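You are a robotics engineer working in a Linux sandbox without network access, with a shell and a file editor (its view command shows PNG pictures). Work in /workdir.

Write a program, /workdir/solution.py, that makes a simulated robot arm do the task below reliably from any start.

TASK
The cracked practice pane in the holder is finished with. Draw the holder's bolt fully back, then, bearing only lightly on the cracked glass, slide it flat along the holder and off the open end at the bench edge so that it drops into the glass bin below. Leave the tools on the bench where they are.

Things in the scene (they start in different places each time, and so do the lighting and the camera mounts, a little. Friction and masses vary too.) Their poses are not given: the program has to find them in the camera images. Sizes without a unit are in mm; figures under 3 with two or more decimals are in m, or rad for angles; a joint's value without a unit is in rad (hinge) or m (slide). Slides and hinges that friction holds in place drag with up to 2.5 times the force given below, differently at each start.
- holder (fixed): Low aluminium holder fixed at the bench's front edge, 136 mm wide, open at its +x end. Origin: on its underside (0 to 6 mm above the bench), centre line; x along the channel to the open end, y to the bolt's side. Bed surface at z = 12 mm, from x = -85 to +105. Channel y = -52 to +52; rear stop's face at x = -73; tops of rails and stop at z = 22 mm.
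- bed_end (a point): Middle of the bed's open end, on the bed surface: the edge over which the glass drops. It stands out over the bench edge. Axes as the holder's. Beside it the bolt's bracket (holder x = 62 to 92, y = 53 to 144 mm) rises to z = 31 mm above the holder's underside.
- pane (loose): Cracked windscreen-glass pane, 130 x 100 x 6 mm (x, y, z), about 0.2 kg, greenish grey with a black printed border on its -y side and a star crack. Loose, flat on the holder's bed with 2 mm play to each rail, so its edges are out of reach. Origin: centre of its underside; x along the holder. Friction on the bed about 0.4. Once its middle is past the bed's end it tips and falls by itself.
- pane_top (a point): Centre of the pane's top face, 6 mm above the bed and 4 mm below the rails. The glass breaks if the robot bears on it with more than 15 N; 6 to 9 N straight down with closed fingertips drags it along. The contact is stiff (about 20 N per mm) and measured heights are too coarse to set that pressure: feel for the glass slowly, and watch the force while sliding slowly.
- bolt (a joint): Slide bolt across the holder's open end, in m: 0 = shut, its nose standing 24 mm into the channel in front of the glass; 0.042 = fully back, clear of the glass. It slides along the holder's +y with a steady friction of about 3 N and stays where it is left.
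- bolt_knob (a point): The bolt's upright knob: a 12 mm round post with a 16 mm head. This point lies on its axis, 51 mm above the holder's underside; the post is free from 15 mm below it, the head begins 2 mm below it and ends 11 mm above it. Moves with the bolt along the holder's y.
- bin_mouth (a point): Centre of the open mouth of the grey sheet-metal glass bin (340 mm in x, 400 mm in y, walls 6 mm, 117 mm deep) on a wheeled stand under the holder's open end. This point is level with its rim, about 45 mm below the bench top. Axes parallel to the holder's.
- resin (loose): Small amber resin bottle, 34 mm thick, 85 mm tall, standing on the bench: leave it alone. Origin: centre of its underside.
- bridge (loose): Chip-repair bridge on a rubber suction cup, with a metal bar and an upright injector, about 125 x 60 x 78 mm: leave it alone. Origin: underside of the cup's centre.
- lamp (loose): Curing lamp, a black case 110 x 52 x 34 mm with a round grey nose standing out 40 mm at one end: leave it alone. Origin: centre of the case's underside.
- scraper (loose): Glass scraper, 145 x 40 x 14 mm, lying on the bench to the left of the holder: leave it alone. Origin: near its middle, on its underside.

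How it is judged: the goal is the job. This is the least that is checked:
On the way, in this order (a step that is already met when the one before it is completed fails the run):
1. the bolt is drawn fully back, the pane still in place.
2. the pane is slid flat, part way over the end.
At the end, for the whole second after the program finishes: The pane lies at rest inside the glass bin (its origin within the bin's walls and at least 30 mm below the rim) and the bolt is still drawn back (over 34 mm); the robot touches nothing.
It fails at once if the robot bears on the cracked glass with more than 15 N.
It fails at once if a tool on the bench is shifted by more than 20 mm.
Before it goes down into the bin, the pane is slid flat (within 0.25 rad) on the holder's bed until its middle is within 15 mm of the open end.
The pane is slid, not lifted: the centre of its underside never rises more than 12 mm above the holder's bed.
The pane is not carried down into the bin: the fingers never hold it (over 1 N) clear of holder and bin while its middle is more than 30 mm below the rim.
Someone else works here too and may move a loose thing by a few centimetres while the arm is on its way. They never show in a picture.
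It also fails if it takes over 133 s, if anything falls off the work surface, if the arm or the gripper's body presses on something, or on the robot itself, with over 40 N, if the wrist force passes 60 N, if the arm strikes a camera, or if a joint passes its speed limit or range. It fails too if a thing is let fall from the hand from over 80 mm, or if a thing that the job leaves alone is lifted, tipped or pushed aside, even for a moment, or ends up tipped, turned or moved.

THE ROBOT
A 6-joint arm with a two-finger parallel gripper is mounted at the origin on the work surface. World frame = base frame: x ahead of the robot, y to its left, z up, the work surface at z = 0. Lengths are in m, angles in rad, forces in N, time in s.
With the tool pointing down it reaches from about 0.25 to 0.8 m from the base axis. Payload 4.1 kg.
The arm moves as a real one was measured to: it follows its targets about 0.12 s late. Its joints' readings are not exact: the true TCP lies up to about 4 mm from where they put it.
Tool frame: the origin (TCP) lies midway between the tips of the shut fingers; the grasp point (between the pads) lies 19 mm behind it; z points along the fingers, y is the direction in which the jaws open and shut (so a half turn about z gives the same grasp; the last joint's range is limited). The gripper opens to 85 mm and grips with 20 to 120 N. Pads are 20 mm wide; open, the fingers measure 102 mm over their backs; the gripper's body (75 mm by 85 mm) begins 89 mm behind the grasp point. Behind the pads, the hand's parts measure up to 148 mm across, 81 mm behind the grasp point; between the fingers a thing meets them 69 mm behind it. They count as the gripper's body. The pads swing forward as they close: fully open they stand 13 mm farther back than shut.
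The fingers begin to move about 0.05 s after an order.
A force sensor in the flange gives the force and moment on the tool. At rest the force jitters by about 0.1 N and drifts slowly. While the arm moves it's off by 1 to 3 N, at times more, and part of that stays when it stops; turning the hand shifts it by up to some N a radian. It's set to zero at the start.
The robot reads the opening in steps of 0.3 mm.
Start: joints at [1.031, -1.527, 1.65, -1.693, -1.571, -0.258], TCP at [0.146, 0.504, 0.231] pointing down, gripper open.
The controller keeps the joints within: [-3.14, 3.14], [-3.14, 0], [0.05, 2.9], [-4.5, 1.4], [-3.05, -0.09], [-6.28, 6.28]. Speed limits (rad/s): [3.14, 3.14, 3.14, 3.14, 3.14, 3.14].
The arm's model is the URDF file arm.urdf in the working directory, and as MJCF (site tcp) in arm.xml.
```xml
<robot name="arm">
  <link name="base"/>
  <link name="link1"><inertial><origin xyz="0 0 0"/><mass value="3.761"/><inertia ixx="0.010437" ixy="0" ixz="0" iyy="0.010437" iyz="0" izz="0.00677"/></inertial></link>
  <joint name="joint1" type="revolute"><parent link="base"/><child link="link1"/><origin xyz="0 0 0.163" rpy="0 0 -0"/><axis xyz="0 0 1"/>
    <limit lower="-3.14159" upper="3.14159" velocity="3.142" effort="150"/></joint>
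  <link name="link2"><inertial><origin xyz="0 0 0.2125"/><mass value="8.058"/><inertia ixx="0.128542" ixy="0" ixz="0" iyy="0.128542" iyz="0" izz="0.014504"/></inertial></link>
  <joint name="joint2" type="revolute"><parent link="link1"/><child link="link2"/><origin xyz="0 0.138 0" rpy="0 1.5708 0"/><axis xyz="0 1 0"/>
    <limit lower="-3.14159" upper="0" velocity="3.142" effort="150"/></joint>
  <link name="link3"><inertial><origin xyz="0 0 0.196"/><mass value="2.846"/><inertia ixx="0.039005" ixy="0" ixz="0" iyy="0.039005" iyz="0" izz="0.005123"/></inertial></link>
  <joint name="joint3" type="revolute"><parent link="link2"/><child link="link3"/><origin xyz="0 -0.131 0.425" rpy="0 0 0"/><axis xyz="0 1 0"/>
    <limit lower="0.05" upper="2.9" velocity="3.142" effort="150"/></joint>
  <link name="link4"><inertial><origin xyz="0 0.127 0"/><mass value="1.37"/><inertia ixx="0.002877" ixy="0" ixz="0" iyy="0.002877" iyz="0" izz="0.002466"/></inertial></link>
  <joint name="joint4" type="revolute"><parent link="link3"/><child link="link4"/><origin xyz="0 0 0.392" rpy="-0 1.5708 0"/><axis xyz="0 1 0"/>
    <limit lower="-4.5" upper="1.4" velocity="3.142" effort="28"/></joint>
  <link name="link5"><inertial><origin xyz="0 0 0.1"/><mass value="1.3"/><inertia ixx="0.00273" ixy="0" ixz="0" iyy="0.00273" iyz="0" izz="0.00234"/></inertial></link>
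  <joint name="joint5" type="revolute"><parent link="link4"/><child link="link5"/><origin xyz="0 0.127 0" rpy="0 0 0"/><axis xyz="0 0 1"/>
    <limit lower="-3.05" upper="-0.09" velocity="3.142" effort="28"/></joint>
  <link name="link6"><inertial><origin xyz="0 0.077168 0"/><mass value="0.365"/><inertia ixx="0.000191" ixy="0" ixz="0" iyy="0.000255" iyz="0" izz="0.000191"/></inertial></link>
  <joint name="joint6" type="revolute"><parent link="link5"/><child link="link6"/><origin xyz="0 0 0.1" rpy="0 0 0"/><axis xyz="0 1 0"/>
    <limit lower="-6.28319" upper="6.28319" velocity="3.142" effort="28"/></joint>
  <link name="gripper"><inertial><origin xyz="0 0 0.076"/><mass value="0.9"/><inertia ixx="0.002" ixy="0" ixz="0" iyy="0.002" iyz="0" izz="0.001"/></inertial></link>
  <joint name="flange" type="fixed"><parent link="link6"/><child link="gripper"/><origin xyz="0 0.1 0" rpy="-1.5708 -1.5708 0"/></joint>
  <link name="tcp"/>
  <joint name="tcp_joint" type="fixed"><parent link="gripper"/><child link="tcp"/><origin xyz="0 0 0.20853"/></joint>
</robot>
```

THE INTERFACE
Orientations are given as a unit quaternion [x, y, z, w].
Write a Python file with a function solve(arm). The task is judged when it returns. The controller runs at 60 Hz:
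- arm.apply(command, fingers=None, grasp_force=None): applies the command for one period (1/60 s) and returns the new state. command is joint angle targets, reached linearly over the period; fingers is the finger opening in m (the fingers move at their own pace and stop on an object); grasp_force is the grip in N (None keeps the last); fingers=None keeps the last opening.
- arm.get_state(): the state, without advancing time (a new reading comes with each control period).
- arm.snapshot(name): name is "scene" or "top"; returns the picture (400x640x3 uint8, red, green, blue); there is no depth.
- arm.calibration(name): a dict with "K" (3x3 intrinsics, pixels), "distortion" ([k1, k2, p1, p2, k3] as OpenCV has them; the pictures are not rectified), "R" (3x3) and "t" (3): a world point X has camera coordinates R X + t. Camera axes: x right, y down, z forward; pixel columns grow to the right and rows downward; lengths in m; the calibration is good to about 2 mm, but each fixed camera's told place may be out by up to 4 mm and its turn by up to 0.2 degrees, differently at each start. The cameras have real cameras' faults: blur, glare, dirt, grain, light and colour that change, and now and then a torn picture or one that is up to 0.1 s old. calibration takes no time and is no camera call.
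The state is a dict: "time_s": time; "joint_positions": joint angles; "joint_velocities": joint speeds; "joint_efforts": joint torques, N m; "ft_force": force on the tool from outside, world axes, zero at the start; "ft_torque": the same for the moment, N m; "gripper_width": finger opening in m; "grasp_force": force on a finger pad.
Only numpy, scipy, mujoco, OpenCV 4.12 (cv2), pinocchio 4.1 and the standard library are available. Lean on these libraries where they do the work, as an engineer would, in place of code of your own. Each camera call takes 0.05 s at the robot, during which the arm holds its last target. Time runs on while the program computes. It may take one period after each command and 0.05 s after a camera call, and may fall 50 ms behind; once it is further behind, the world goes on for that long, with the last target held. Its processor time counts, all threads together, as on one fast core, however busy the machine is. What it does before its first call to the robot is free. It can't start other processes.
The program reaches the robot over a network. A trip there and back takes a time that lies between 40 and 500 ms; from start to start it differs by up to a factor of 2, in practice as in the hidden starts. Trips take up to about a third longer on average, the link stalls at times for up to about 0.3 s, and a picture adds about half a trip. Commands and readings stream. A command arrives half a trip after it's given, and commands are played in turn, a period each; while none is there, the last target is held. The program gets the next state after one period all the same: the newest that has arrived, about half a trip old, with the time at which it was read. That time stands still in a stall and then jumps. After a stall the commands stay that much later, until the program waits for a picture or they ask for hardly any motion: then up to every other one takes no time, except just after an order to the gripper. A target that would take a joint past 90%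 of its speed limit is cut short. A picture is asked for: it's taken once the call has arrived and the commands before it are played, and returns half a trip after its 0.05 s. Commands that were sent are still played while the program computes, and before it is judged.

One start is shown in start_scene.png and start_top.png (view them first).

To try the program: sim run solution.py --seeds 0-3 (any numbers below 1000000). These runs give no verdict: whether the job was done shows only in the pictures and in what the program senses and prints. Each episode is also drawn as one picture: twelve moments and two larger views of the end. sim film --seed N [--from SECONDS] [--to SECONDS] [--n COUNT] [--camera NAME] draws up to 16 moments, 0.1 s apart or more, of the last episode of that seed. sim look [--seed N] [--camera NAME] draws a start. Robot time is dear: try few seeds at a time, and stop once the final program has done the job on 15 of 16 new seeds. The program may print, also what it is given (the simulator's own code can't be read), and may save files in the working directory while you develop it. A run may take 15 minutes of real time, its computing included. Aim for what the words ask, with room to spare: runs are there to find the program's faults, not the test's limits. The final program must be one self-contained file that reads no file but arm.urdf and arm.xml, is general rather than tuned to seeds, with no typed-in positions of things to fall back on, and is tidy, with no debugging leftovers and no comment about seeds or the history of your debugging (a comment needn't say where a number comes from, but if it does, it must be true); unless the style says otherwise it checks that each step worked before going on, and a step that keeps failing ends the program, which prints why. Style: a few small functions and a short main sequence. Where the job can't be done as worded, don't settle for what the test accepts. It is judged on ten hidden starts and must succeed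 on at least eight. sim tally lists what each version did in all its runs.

View /workdir/start_scene.png

View /workdir/start_top.png

```bash
cd /workdir; ls -la; cat arm.xml; sim --help; nproc; python -V
```

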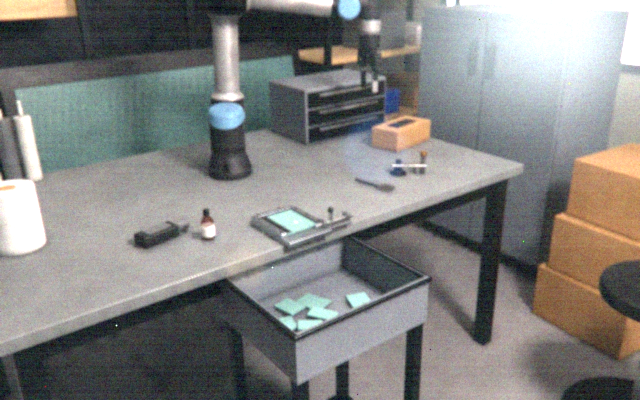

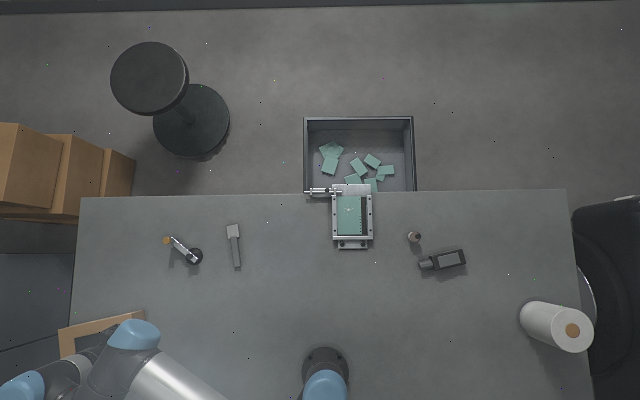

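```text
total 748
drwxr-xr-x  3 agent agent   4096 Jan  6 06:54 .
drwxr-xr-x 23 root  root    4096 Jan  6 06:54 ..
-rw-r--r--  1 agent agent   2854 Jan  1  1970 arm.urdf
-rw-r--r--  1 agent agent   1909 Jan  1  1970 arm.xml
drwxr-xr-x  2 agent agent   4096 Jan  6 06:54 pics
-rw-r--r--  1 agent agent 456388 Jan  1  1970 start_scene.png
-rw-r--r--  1 agent agent 284953 Jan  1  1970 start_top.png
<mujoco model="arm">
  <compiler angle="radian" eulerseq="XYZ"/>
  <worldbody>
    <body name="link1" pos="0 0 0.163" euler="0 0 -0">
      <joint name="joint1" axis="0 0 1" range="-3.14159 3.14159" armature="2.92"/>
      <inertial pos="0 0 0" mass="3.761" fullinertia="0.010437 0.010437 0.00677 0 0 0"/>
      <body name="link2" pos="0 0.138 0" euler="0 1.5708 0">
        <joint name="joint2" axis="0 1 0" range="-3.14159 0" armature="2.92"/>
        <inertial pos="0 0 0.2125" mass="8.058" fullinertia="0.128542 0.128542 0.014504 0 0 0"/>
        <body name="link3" pos="0 -0.131 0.425" euler="0 0 0">
          <joint name="joint3" axis="0 1 0" range="0.05 2.9" armature="2.59"/>
          <inertial pos="0 0 0.196" mass="2.846" fullinertia="0.039005 0.039005 0.005123 0 0 0"/>
          <body name="link4" pos="0 0 0.392" euler="-0 1.5708 0">
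            <joint name="joint4" axis="0 1 0" range="-4.5 1.4" armature="0.303"/>
            <inertial pos="0 0.127 0" mass="1.37" fullinertia="0.002877 0.002877 0.002466 0 0 0"/>
            <body name="link5" pos="0 0.127 0" euler="0 0 0">
              <joint name="joint5" axis="0 0 1" range="-3.05 -0.09" armature="0.298"/>
              <inertial pos="0 0 0.1" mass="1.3" fullinertia="0.00273 0.00273 0.00234 0 0 0"/>
              <body name="link6" pos="0 0 0.1" euler="0 0 0">
                <joint name="joint6" axis="0 1 0" range="-6.28319 6.28319" armature="0.292"/>
                <inertial pos="0 0.077168 0" mass="0.365" fullinertia="0.000191 0.000255 0.000191 0 0 0"/>
                <body name="gripper" pos="0 0.1 0" euler="-1.5708 -1.5708 0">
                  <inertial pos="0 0 0.076" mass="0.9" diaginertia="0.002 0.002 0.001"/>
                  <site name="tcp" pos="0 0 0.20853"/>
                </body>
              </body>
            </body>
          </body>
        </body>
      </body>
    </body>
  </worldbody>
</mujoco>usage: sim [-h] {run,look,film,tally} ...

positional arguments:
  {run,look,film,tally}

options:
  -h, --help            show this help message and exit
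4
Python 3.13.15
```

```bash
cd /workdir; sim run --help; sim look --help; sim film --help; sim tally; ls pics
cat > grab.py <<'E'
import numpy as np, pickle, time, os
def solve(arm):
    d={n:arm.calibration(n) for n in ("scene","top")}
    s=arm.get_state()
    d['s']=s
    d['im']={n:[arm.snapshot(n) for _ in range(5)] for n in ("scene","top")}
    print(arm.get_state()['time_s'])
    i=0
    while os.path.exists(f'data/g{i}.pkl'): i+=1
    pickle.dump(d,open(f'data/g{i}.pkl','wb'))
    print(i,{n:d[n] for n in ("scene","top")},s)
E
mkdir -p data
python -c "
import cv2
a=cv2.imread('start_top.png')[160:270,280:400];b=cv2.imread('start_scene.png')[180:270,235:375]
cv2.imwrite('z.png',cv2.resize(a,None,fx=8,fy=8,interpolation=cv2.INTER_CUBIC));cv2.imwrite('z2.png',cv2.resize(b,None,fx=8,fy=8,interpolation=cv2.INTER_CUBIC))"
```

View /workdir/z.png

View /workdir/z2.png

```text
usage: sim run [-h] [--seeds SEEDS] [--film] program

positional arguments:
  program

options:
  -h, --help     show this help message and exit
  --seeds SEEDS
  --film
usage: sim look [-h] [--seed SEED] [--camera CAMERA]

options:
  -h, --help       show this help message and exit
  --seed SEED
  --camera CAMERA
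usage: sim film [-h] [--seed SEED] [--from START] [--to STOP] [--n N]
                [--camera CAMERA]

options:
  -h, --help       show this help message and exit
  --seed SEED
  --from START
  --to STOP
  --n N
  --camera CAMERA
no runs yet
```

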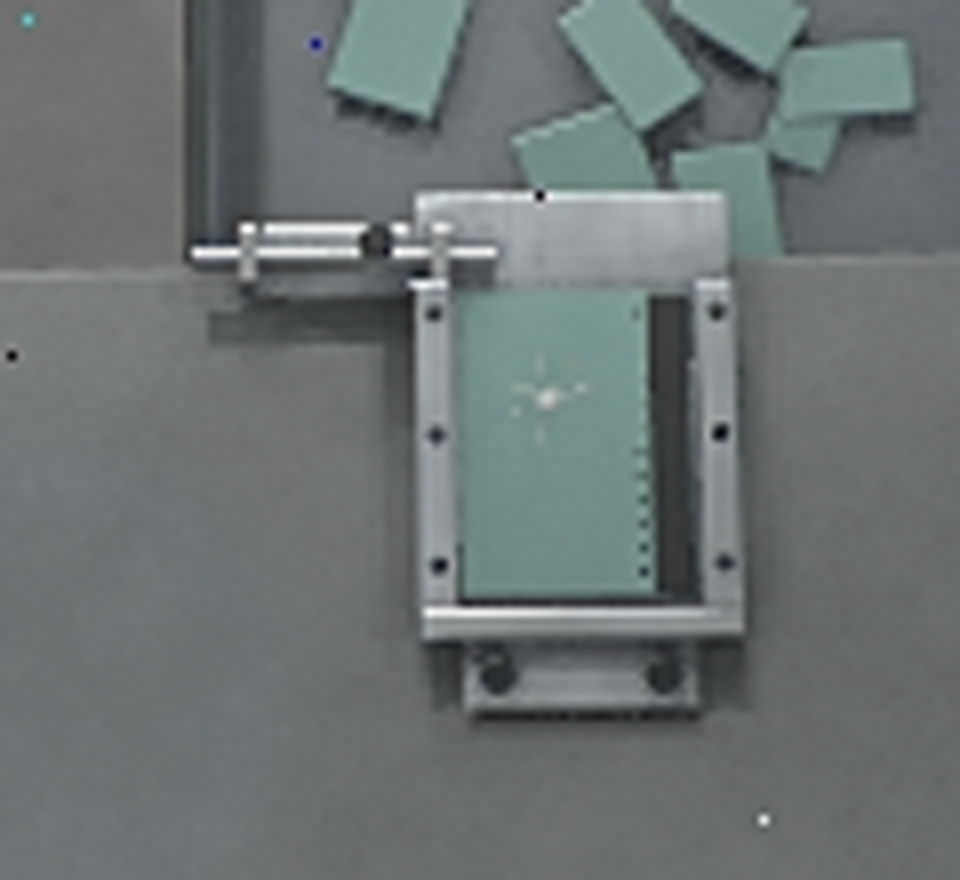

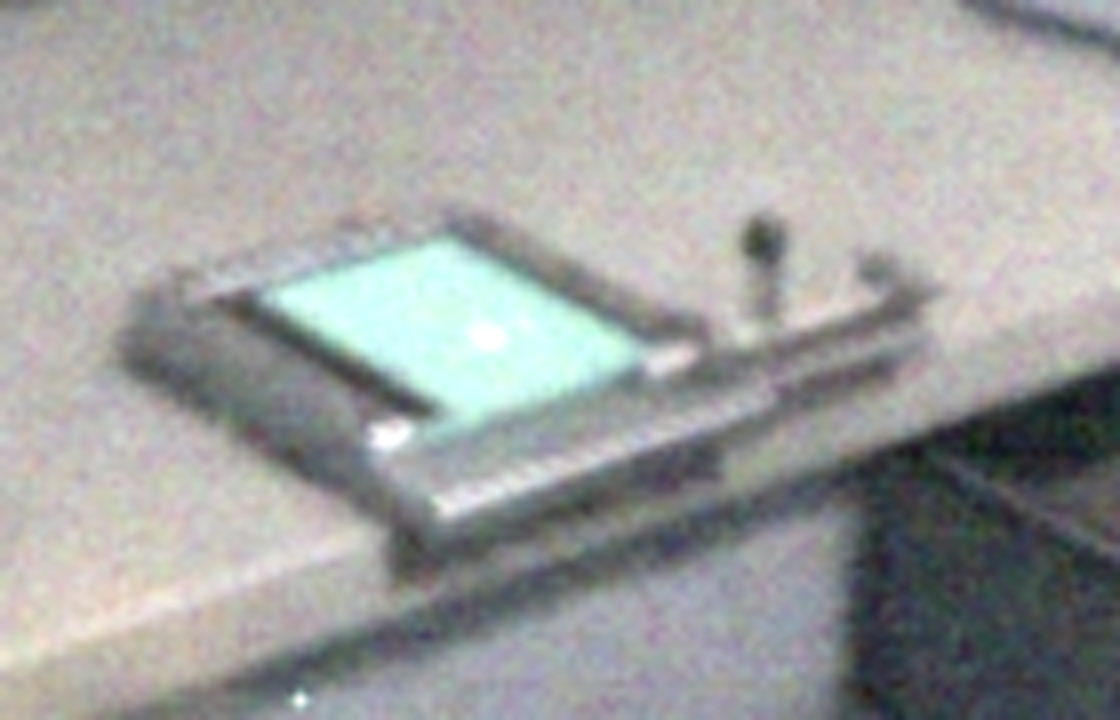

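```bash
cd /workdir; time sim run grab.py --seeds 0-5; ls data pics
```

```text
seed 0: ran (7.62 s)
  peaks (forces smoothed over 0.04 s; joint_speed as a share of its limit): {'wrist_N': 0.02, 'joint_speed': 0.0}
  printed:
    6.125
    2 {'scene': {'K': array([[601.4,   0. , 327.4],
           [  0. , 601.4, 202.9],
           [  0. ,   0. ,   1. ]]), 'distortion': array([0.0317, 0.    , 0.    , 0.    , 0.    ]), 'R': array([[ 0.60799585,  0.7939344 ,  0.00303727],
           [ 0.30934565, -0.23337055, -0.92186954],
           [-0.73119513,  0.56143242, -0.38748848]]), 't': array([-0.33053574, -0.12901391,  2.08105135])}, 'top': {'K': array([[343.06666667,   0.        , 319.5       ],
           [  0.        , 343.06666667, 199.5       ],
           [  0.        ,   0.        ,   1.        ]]), 'distortion': array([0., 0., 0., 0., 0.]), 'R': array([[-0.00589335, -0.99998068,  0.00197494],
           [-0.98775872,  0.00551343, -0.15589202],
           [ 0.15587812, -0.0028695 , -0.98777213]]), 't': array([-0.00480254,  0.54221594,  1.09669507])}} {'time_s': 0.0, 'joint_positions': array([ 1.030872, -1.527108,  1.64964 , -1.693188, -1.5708  , -0.258156]), 'joint_velocities': array([ 0.00036184, -0.00020723, -0.00081326, -0.00080194, -0.00037178,
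           -0.00045484]), 'joint_efforts': array([ 6.99906425e-03, -2.49154116e+01, -2.29444446e+01, -2.51973528e+00,
            1.67666641e-03,  3.31625685e-03]), 'ft_force': array([0., 0., 0.]), 'ft_torque': array([-4.07764706e-05, -5.73737968e-04,  3.47060064e-04]), 'grasp_force': 0.0, 'gripper_width': 0.08534699999999999}
seed 1: ran (6.49 s)
  peaks (forces smoothed over 0.04 s; joint_speed as a share of its limit): {'wrist_N': 0.02, 'joint_speed': 0.0}
  printed:
    5.0417
    0 {'scene': {'K': array([[601.4,   0. , 327.4],
           [  0. , 601.4, 202.9],
           [  0. ,   0. ,   1. ]]), 'distortion': array([0.0317, 0.    , 0.    , 0.    , 0.    ]), 'R': array([[ 0.61681054,  0.78708487,  0.00649358],
           [ 0.29343388, -0.22228292, -0.92977785],
           [-0.73037067,  0.57540221, -0.36806382]]), 't': array([-0.33698727, -0.12367264,  2.08211876])}, 'top': {'K': array([[343.06666667,   0.        , 319.5       ],
           [  0.        , 343.06666667, 199.5       ],
           [  0.        ,   0.        ,   1.        ]]), 'distortion': array([0., 0., 0., 0., 0.]), 'R': array([[-0.02033356, -0.99979198, -0.00159238],
           [-0.98636003,  0.02032054, -0.16334312],
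           [ 0.1633415 , -0.00175069, -0.98656804]]), 't': array([0.01383951, 0.53838496, 1.11817697])}} {'time_s': 0.0, 'joint_positions': array([ 1.030908, -1.527084,  1.649604, -1.693224, -1.570788, -0.258084]), 'joint_velocities': array([-0.00025953,  0.00023079, -0.00068073, -0.00046537,  0.00135729,
            0.00032918]), 'joint_efforts': array([ 8.79205170e-03, -2.49262538e+01, -2.29403524e+01, -2.51850739e+00,
            1.08133314e-02,  7.70858574e-03]), 'ft_force': array([0., 0., 0.]), 'ft_torque': array([0.00664995, 0.00443304, 0.00250577]), 'grasp_force': 0.0, 'gripper_width': 0.08534699999999999}
seed 2: ran (7.67 s)
  peaks (forces smoothed over 0.04 s; joint_speed as a share of its limit): {'wrist_N': 0.02, 'joint_speed': 0.0}
  printed:
    6.1667
    3 {'scene': {'K': array([[601.4,   0. , 327.4],
           [  0. , 601.4, 202.9],
           [  0. ,   0. ,   1. ]]), 'distortion': array([0.0317, 0.    , 0.    , 0.    , 0.    ]), 'R': array([[ 0.60595126,  0.79509121, -0.02555453],
           [ 0.29179495, -0.25203661, -0.92267722],
           [-0.74005323,  0.55164074, -0.3847255 ]]), 't': array([-0.32294404, -0.13129859,  2.0915777 ])}, 'top': {'K': array([[343.06666667,   0.        , 319.5       ],
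           [  0.        , 343.06666667, 199.5       ],
           [  0.        ,   0.        ,   1.        ]]), 'distortion': array([0., 0., 0., 0., 0.]), 'R': array([[ 0.0123441 , -0.99953695,  0.02781209],
           [-0.9873317 , -0.01658417, -0.15780077],
           [ 0.15818894, -0.02551185, -0.98707923]]), 't': array([-0.0154037 ,  0.54271624,  1.12422211])}} {'time_s': 0.0, 'joint_positions': array([ 1.030944, -1.527084,  1.649628, -1.693188, -1.570824, -0.25806 ]), 'joint_velocities': array([-0.00037158, -0.00033022,  0.00065797, -0.00010378,  0.0009219 ,
           -0.00111555]), 'joint_efforts': array([ 7.02876696e-03, -2.49335420e+01, -2.29447677e+01, -2.51990011e+00,
            2.42690918e-03, -5.94688544e-03]), 'ft_force': array([0., 0., 0.]), 'ft_torque': array([-0.00010208,  0.00096609,  0.00072852]), 'grasp_force': 0.0, 'gripper_width': 0.08534699999999999}
seed 3: ran (7.72 s)
  peaks (forces smoothed over 0.04 s; joint_speed as a share of its limit): {'wrist_N': 0.02, 'joint_speed': 0.0}
  printed:
    6.225
    1 {'scene': {'K': array([[601.4,   0. , 327.4],
           [  0. , 601.4, 202.9],
           [  0. ,   0. ,   1. ]]), 'distortion': array([0.0317, 0.    , 0.    , 0.    , 0.    ]), 'R': array([[ 0.60610656,  0.79536327, -0.00566673],
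           [ 0.30453998, -0.23864451, -0.92211941],
           [-0.73477224,  0.55717688, -0.38686391]]), 't': array([-0.32214054, -0.14390898,  2.09857358])}, 'top': {'K': array([[343.06666667,   0.        , 319.5       ],
           [  0.        , 343.06666667, 199.5       ],
           [  0.        ,   0.        ,   1.        ]]), 'distortion': array([0., 0., 0., 0., 0.]), 'R': array([[ 0.02316639, -0.99969718, -0.00829836],
           [-0.99127525, -0.0218923 , -0.12997735],
           [ 0.12975632,  0.01123706, -0.99148224]]), 't': array([0.00744566, 0.52469722, 1.13629413])}} {'time_s': 0.0, 'joint_positions': array([ 1.03092 , -1.527096,  1.649592, -1.6932  , -1.570752, -0.258096]), 'joint_velocities': array([-5.19560618e-04,  5.21344702e-04,  1.84907917e-04,  7.50892995e-05,
            1.99933218e-04, -9.04536893e-04]), 'joint_efforts': array([ 1.08565010e-04, -2.49457870e+01, -2.29466304e+01, -2.51062401e+00,
            6.32858062e-03, -1.17673230e-03]), 'ft_force': array([0., 0., 0.]), 'ft_torque': array([-0.00523514,  0.00081997,  0.00399088]), 'grasp_force': 0.0, 'gripper_width': 0.08534699999999999}
seed 4: ran (5.92 s)
  peaks (forces smoothed over 0.04 s; joint_speed as a share of its limit): {'wrist_N': 0.02, 'joint_speed': 0.0}
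  printed:
    4.475
    4 {'scene': {'K': array([[601.4,   0. , 327.4],
           [  0. , 601.4, 202.9],
           [  0. ,   0. ,   1. ]]), 'distortion': array([0.0317, 0.    , 0.    , 0.    , 0.    ]), 'R': array([[ 0.60333108,  0.79738924, -0.01272786],
           [ 0.29002245, -0.23425176, -0.92790791],
           [-0.74288531,  0.55614432, -0.37259215]]), 't': array([-0.32904609, -0.1045863 ,  2.08521763])}, 'top': {'K': array([[343.06666667,   0.        , 319.5       ],
           [  0.        , 343.06666667, 199.5       ],
           [  0.        ,   0.        ,   1.        ]]), 'distortion': array([0., 0., 0., 0., 0.]), 'R': array([[ 0.01446351, -0.99977304, -0.01564182],
           [-0.98577367, -0.01163765, -0.16767477],
           [ 0.16745468,  0.01784446, -0.98571827]]), 't': array([0.00640629, 0.54578865, 1.11740876])}} {'time_s': 0.0, 'joint_positions': array([ 1.030908, -1.527084,  1.649616, -1.693176, -1.570788, -0.258108]), 'joint_velocities': array([-1.85695589e-04,  2.85169079e-04, -1.69006477e-04, -8.29057247e-04,
           -3.72827447e-05, -2.41100814e-04]), 'joint_efforts': array([ 5.58682429e-03, -2.49399572e+01, -2.29466675e+01, -2.51662126e+00,
           -4.96743919e-03, -4.51556690e-03]), 'ft_force': array([0., 0., 0.]), 'ft_torque': array([ 0.00092867, -0.00173693,  0.00812796]), 'grasp_force': 0.0, 'gripper_width': 0.08534699999999999}
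seed 5: ran (6.34 s)
  peaks (forces smoothed over 0.04 s; joint_speed as a share of its limit): {'wrist_N': 0.02, 'joint_speed': 0.0}
  printed:
    4.9
    5 {'scene': {'K': array([[601.4,   0. , 327.4],
           [  0. , 601.4, 202.9],
           [  0. ,   0. ,   1. ]]), 'distortion': array([0.0317, 0.    , 0.    , 0.    , 0.    ]), 'R': array([[ 0.60749671,  0.79409582,  0.01896236],
           [ 0.31064712, -0.21554379, -0.92576414],
           [-0.73105822,  0.56828927, -0.37762573]]), 't': array([-0.33231133, -0.12761279,  2.08806051])}, 'top': {'K': array([[343.06666667,   0.        , 319.5       ],
           [  0.        , 343.06666667, 199.5       ],
           [  0.        ,   0.        ,   1.        ]]), 'distortion': array([0., 0., 0., 0., 0.]), 'R': array([[-0.01468548, -0.99975569,  0.01651932],
           [-0.98852408,  0.01203236, -0.15058343],
           [ 0.15034788, -0.01854114, -0.98845928]]), 't': array([0.0025131 , 0.53294696, 1.1138073 ])}} {'time_s': 0.0, 'joint_positions': array([ 1.03092 , -1.52712 ,  1.649604, -1.693236, -1.570776, -0.258132]), 'joint_velocities': array([ 0.00015667,  0.0010207 , -0.00035149, -0.00122996,  0.00065437,
           -0.00046897]), 'joint_efforts': array([ 6.40466768e-03, -2.49551111e+01, -2.29549490e+01, -2.51281038e+00,
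           -7.18657964e-03,  3.85833306e-03]), 'ft_force': array([0., 0., 0.]), 'ft_torque': array([-0.00782228, -0.00275118, -0.00066735]), 'grasp_force': 0.0, 'gripper_width': 0.08534699999999999}
6 run
data:
g0.pkl
g1.pkl
g2.pkl
g3.pkl
g4.pkl
g5.pkl

pics:

real	0m16.229s
user	0m0.017s
sys	0m0.013s
```

```bash
cd /workdir; cat > viz.py <<'E'
import numpy as np,cv2,pickle
def proj(c,X):
    return cv2.projectPoints(X.reshape(-1,3).astype(float),cv2.Rodrigues(c['R'])[0],c['t'],c['K'],c['distortion'])[0].reshape(X.shape[:-1]+(2,))
def ortho(im,c,x0,x1,y0,y1,z,res):
    xs=np.arange(x1,x0,-res);ys=np.arange(y1,y0,-res)
    X=np.stack(list(np.meshgrid(xs,ys,indexing='ij'))+[np.full((len(xs),len(ys)),z)],-1)
    p=proj(c,X).astype(np.float32)
    return cv2.remap(im,p[...,0],p[...,1],cv2.INTER_CUBIC)
if __name__=='__main__':
    o=[];o2=[];f=[]
    for i in range(6):
        d=pickle.load(open(f'data/g{i}.pkl','rb'))
        im=np.median(d['im']['top'],0).astype(np.uint8)
        o.append(ortho(im,d['top'],.33,.73,-.25,.25,.021,.0008))
        f.append(im)
        im=np.median(d['im']['scene'],0).astype(np.uint8)
        o2.append(ortho(im,d['scene'],.33,.73,-.25,.25,.021,.0008))
    g=lambda o:np.vstack([np.hstack(o[:3]),np.hstack(o[3:])])[...,::-1]
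    cv2.imwrite('z.png',g(o));cv2.imwrite('z2.png',g(o2));cv2.imwrite('z3.png',g(f))
E
python viz.py
```

View /workdir/z.png

View /workdir/z2.png

View /workdir/z3.png

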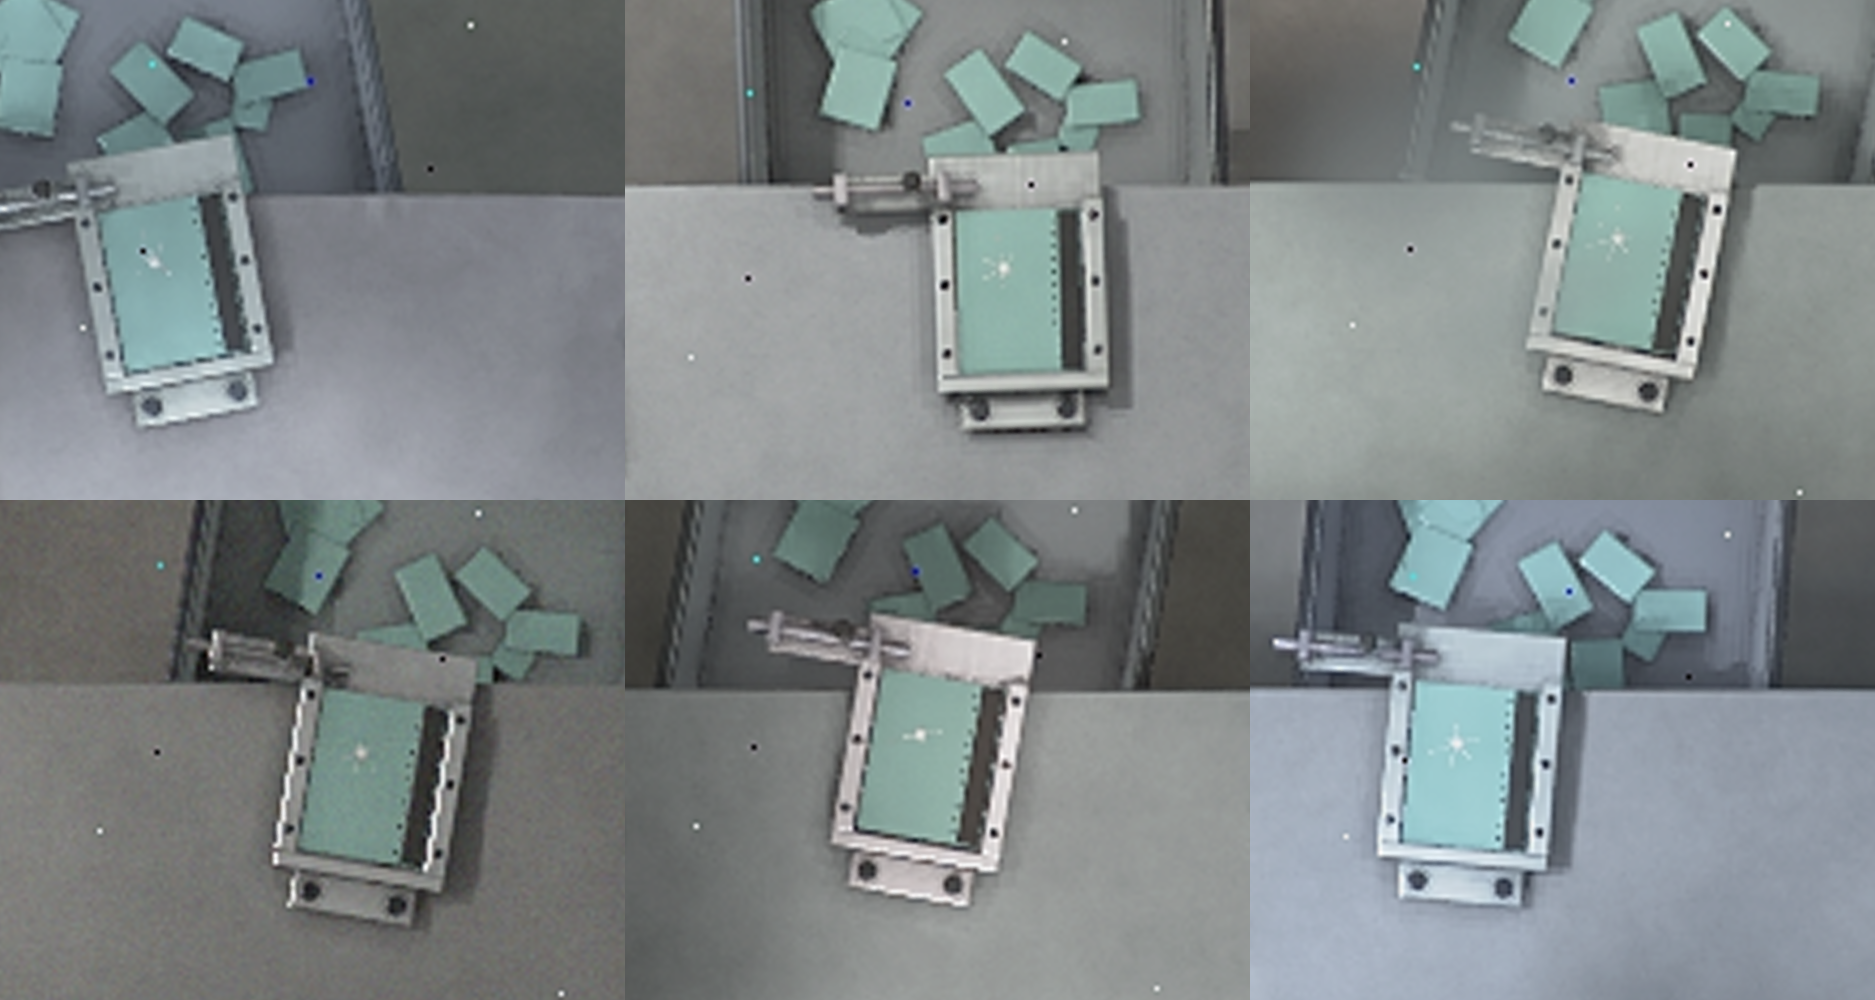

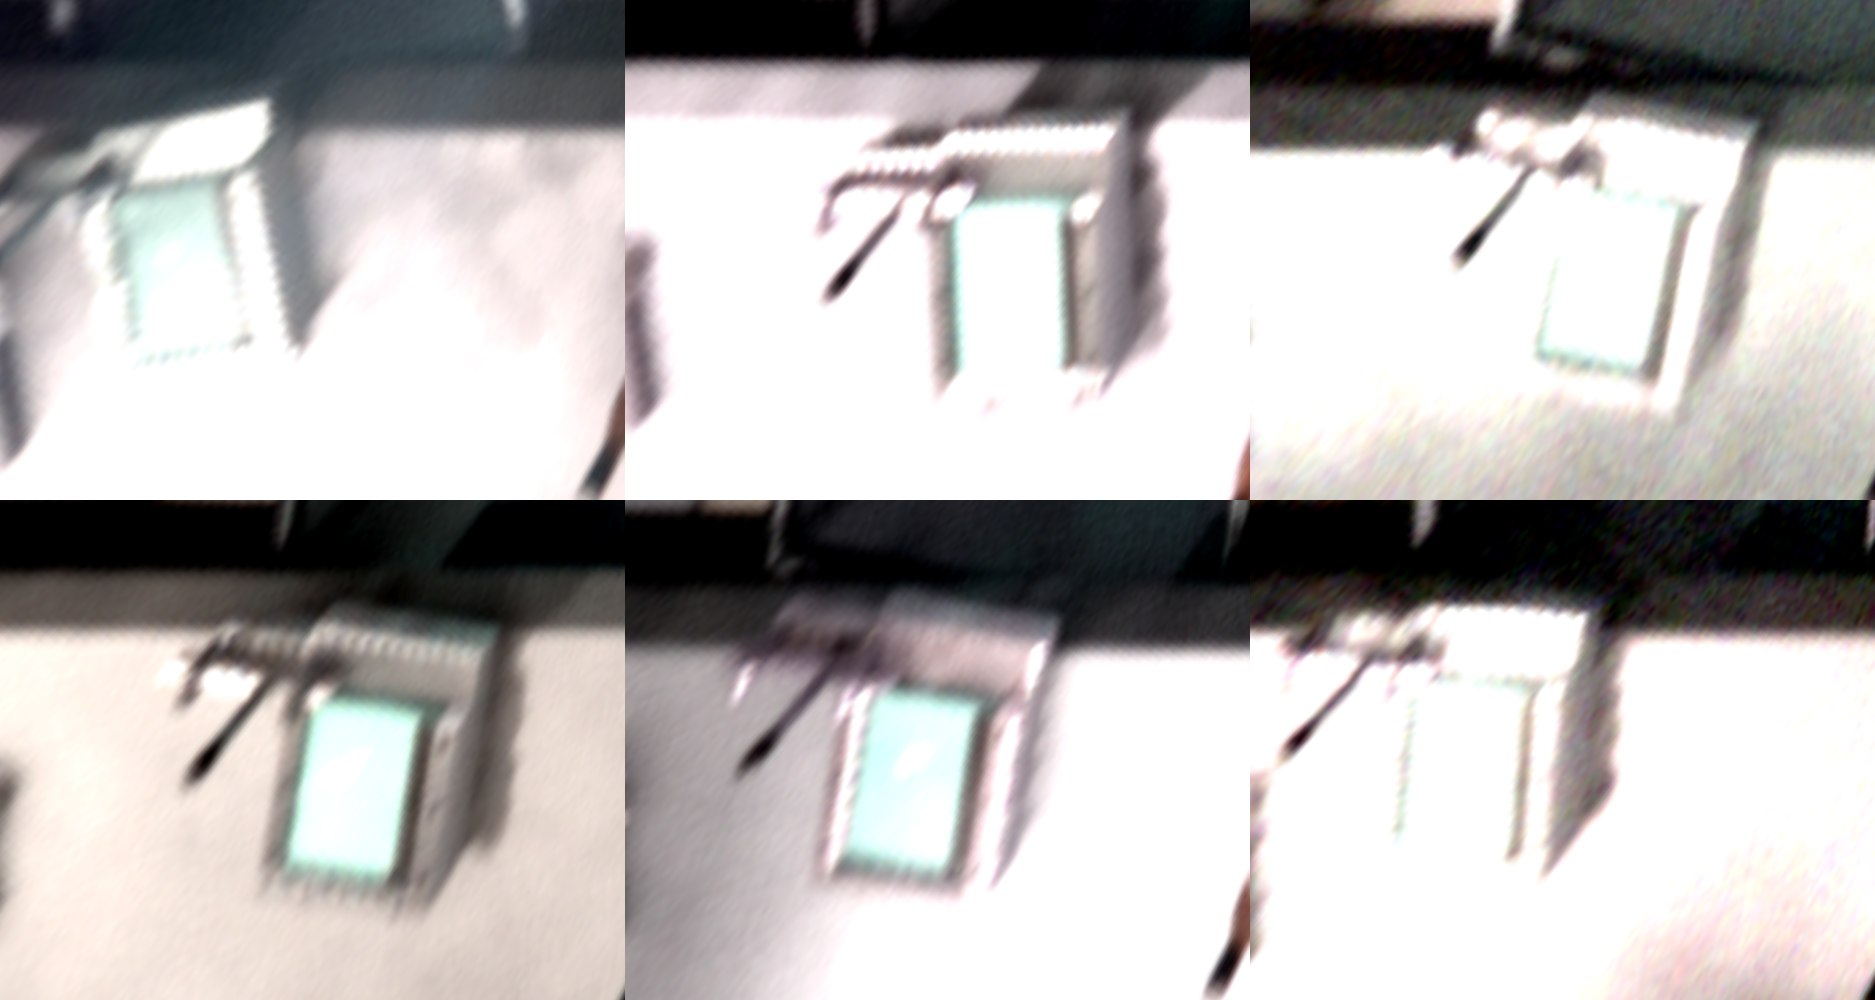

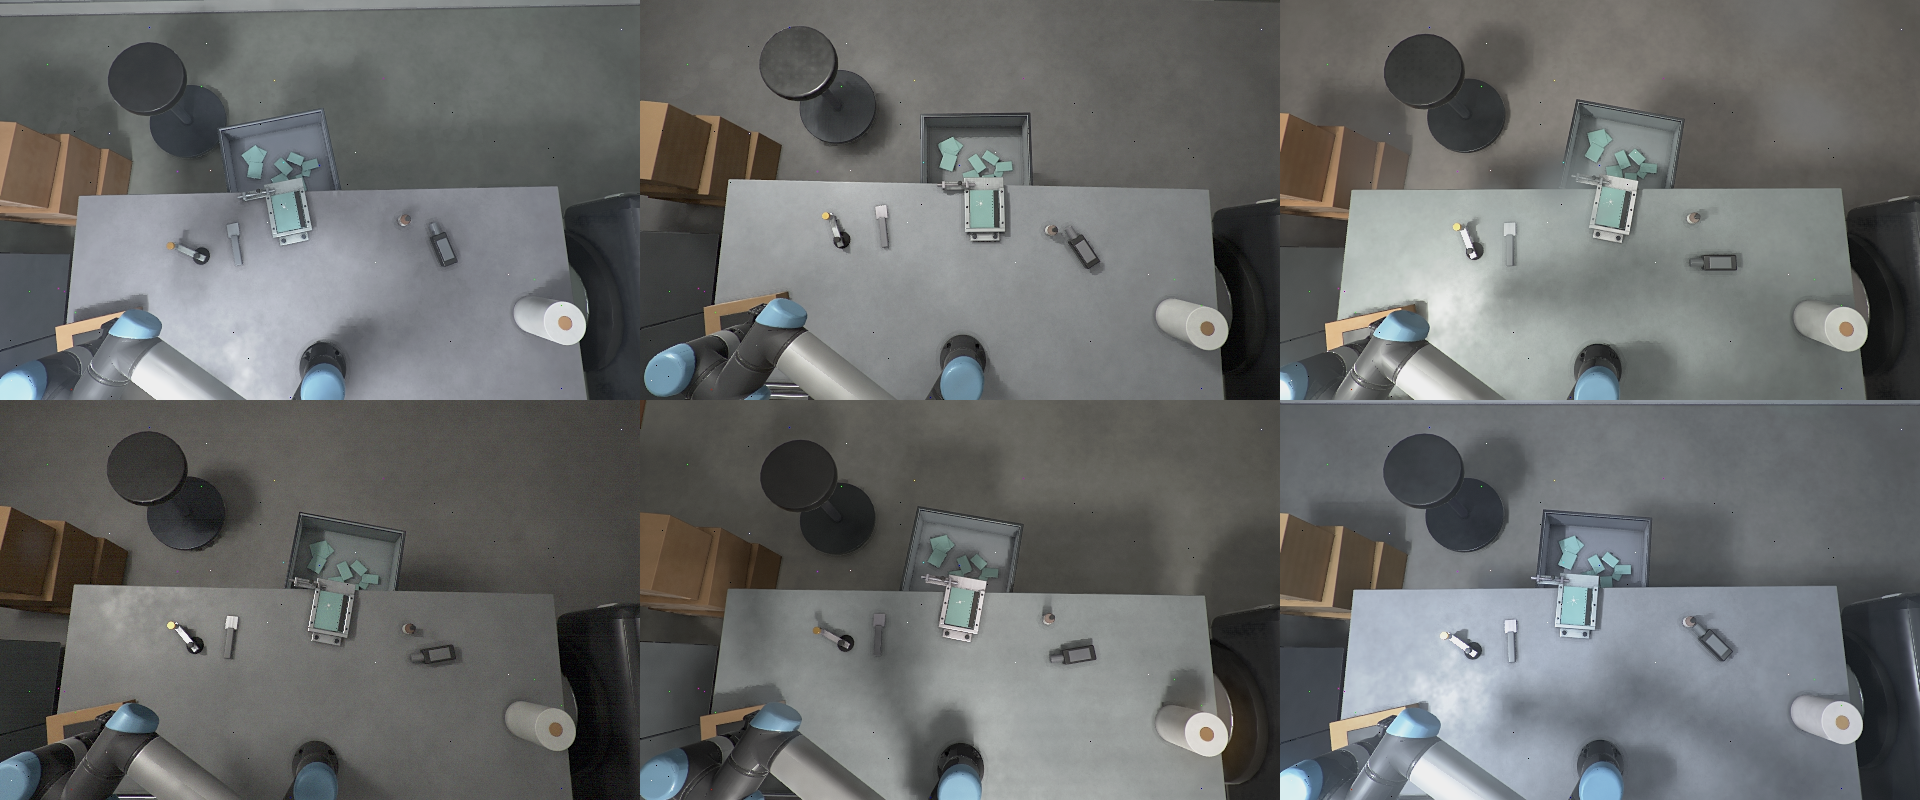

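```bash
cd /workdir; cat > m.py <<'E'
import numpy as np,cv2,pickle
from viz import *
from scipy.optimize import minimize
from scipy.ndimage import map_coordinates
def hw(p,P):
    c,s=np.cos(p[2]),np.sin(p[2]);P=np.asarray(P,float)
    return np.stack([p[0]+c*P[...,0]-s*P[...,1],p[1]+s*P[...,0]+c*P[...,1],P[...,2]+.003],-1)
def view(im,c,p,z,res=.0005):
    xs=np.arange(.13,-.14,-res);ys=np.arange(.18,-.09,-res)
    X=np.stack(list(np.meshgrid(xs,ys,indexing='ij'))+[np.full((len(xs),len(ys)),z)],-1)
    u=proj(c,hw(p,X)).astype(np.float32)
    return cv2.remap(im,u[...,0],u[...,1],cv2.INTER_CUBIC)
if __name__=='__main__':
  V=[];V2=[]
  for i in range(6):
    d=pickle.load(open(f'data/g{i}.pkl','rb'));c=d['top']
    im=np.median(d['im']['top'],0).astype(np.float32)
    o=ortho(im,c,.3,.8,-.3,.3,.021,.001)
    g=(o[...,1]-o[...,0])/(o[...,1]+o[...,0]+1); g=cv2.GaussianBlur(g,(0,0),1.5); g-=np.median(g)
    n,l,st,ce=cv2.connectedComponentsWithStats((g>.05).astype(np.uint8))
    k=1+np.argmax(st[1:,4]); r,cc=np.nonzero(l==k); P=np.c_[.8-r*.001,.3-cc*.001]
    (cx,cy),(w,h),a=cv2.minAreaRect(P.astype(np.float32)*1000); a=np.radians((a+45)%90-45)
    p=np.array([cx/1000,cy/1000,a]); p[:2]=hw(p,[.006,-.01,0])[:2]
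    gray=im.mean(2); bh=cv2.GaussianBlur(gray,(0,0),2)-cv2.GaussianBlur(gray,(0,0),.7)
    S=np.array([[x,y,.022] for x in(-.058,-.004,.05) for y in(-.06,.06)])
    f=lambda q:-map_coordinates(bh,proj(c,hw(q/[1000,1000,100],S))[:,::-1].T,order=3).sum()
    q=minimize(f,p*[1000,1000,100],method='Powell');p2=q.x/[1000,1000,100]
    print(i,w,h,g[l==k].mean(),p,p2,q.fun)
    V.append(view(im,c,p2,.022));V2.append(view(im,c,p2,.060))
  g=lambda o:np.vstack([np.hstack(o[:3]),np.hstack(o[3:])])[...,::-1]
  cv2.imwrite('z.png',g(V2))
  m=cv2.resize(np.mean(V,0),None,fx=2,fy=2)[...,::-1].copy()
  for k,x in enumerate(np.arange(130,-140,-10)): cv2.putText(m,str(x),(0,k*40+4),0,.4,(0,255,255));cv2.line(m,(35,k*40),(1080,k*40),(0,200,200),1) if x%50==0 else 0
  for k,y in enumerate(np.arange(180,-90,-10)): cv2.putText(m,str(y),(k*40-8,1070),0,.4,(0,255,255));cv2.line(m,(k*40,0),(k*40,1050),(0,200,200),1) if y%50==0 else 0
  cv2.imwrite('z2.png',m)
E
python m.py
```

View /workdir/z.png

View /workdir/z2.png

```text
0 134.718994140625 89.29106903076172 0.09595184 [0.51058877 0.11025357 0.17759616] [0.51352717 0.11347955 0.17953993] -202.44748
1 131.26051330566406 85.47807312011719 0.09329176 [ 0.50320742 -0.06726984  0.01754206] [ 0.50671103 -0.06572807  0.02891156] -311.6188
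2 82.12715148925781 133.37203979492188 0.07371466 [ 0.52373173 -0.05441893 -0.19092322] [ 0.52553672 -0.05455938 -0.19761552] -272.8214
3 93.88946533203125 135.16757202148438 0.09760987 [ 0.51285075 -0.0534161  -0.15660173] [ 0.51463011 -0.05003107 -0.16503367] -270.7323
4 81.8617172241211 131.56764221191406 0.08111437 [ 0.52819846  0.00429756 -0.15559479] [ 0.53078067  0.00465602 -0.17188186] -245.91116
5 88.3452377319336 132.4074249267578 0.09449097 [ 0.52232853  0.07212419 -0.11065714] [ 0.52687417  0.07309225 -0.08717661] -284.5854
[ WARN:0@6.585] global loadsave.cpp:1063 imwrite_ Unsupported depth image for selected encoder is fallbacked to CV_8U.
```

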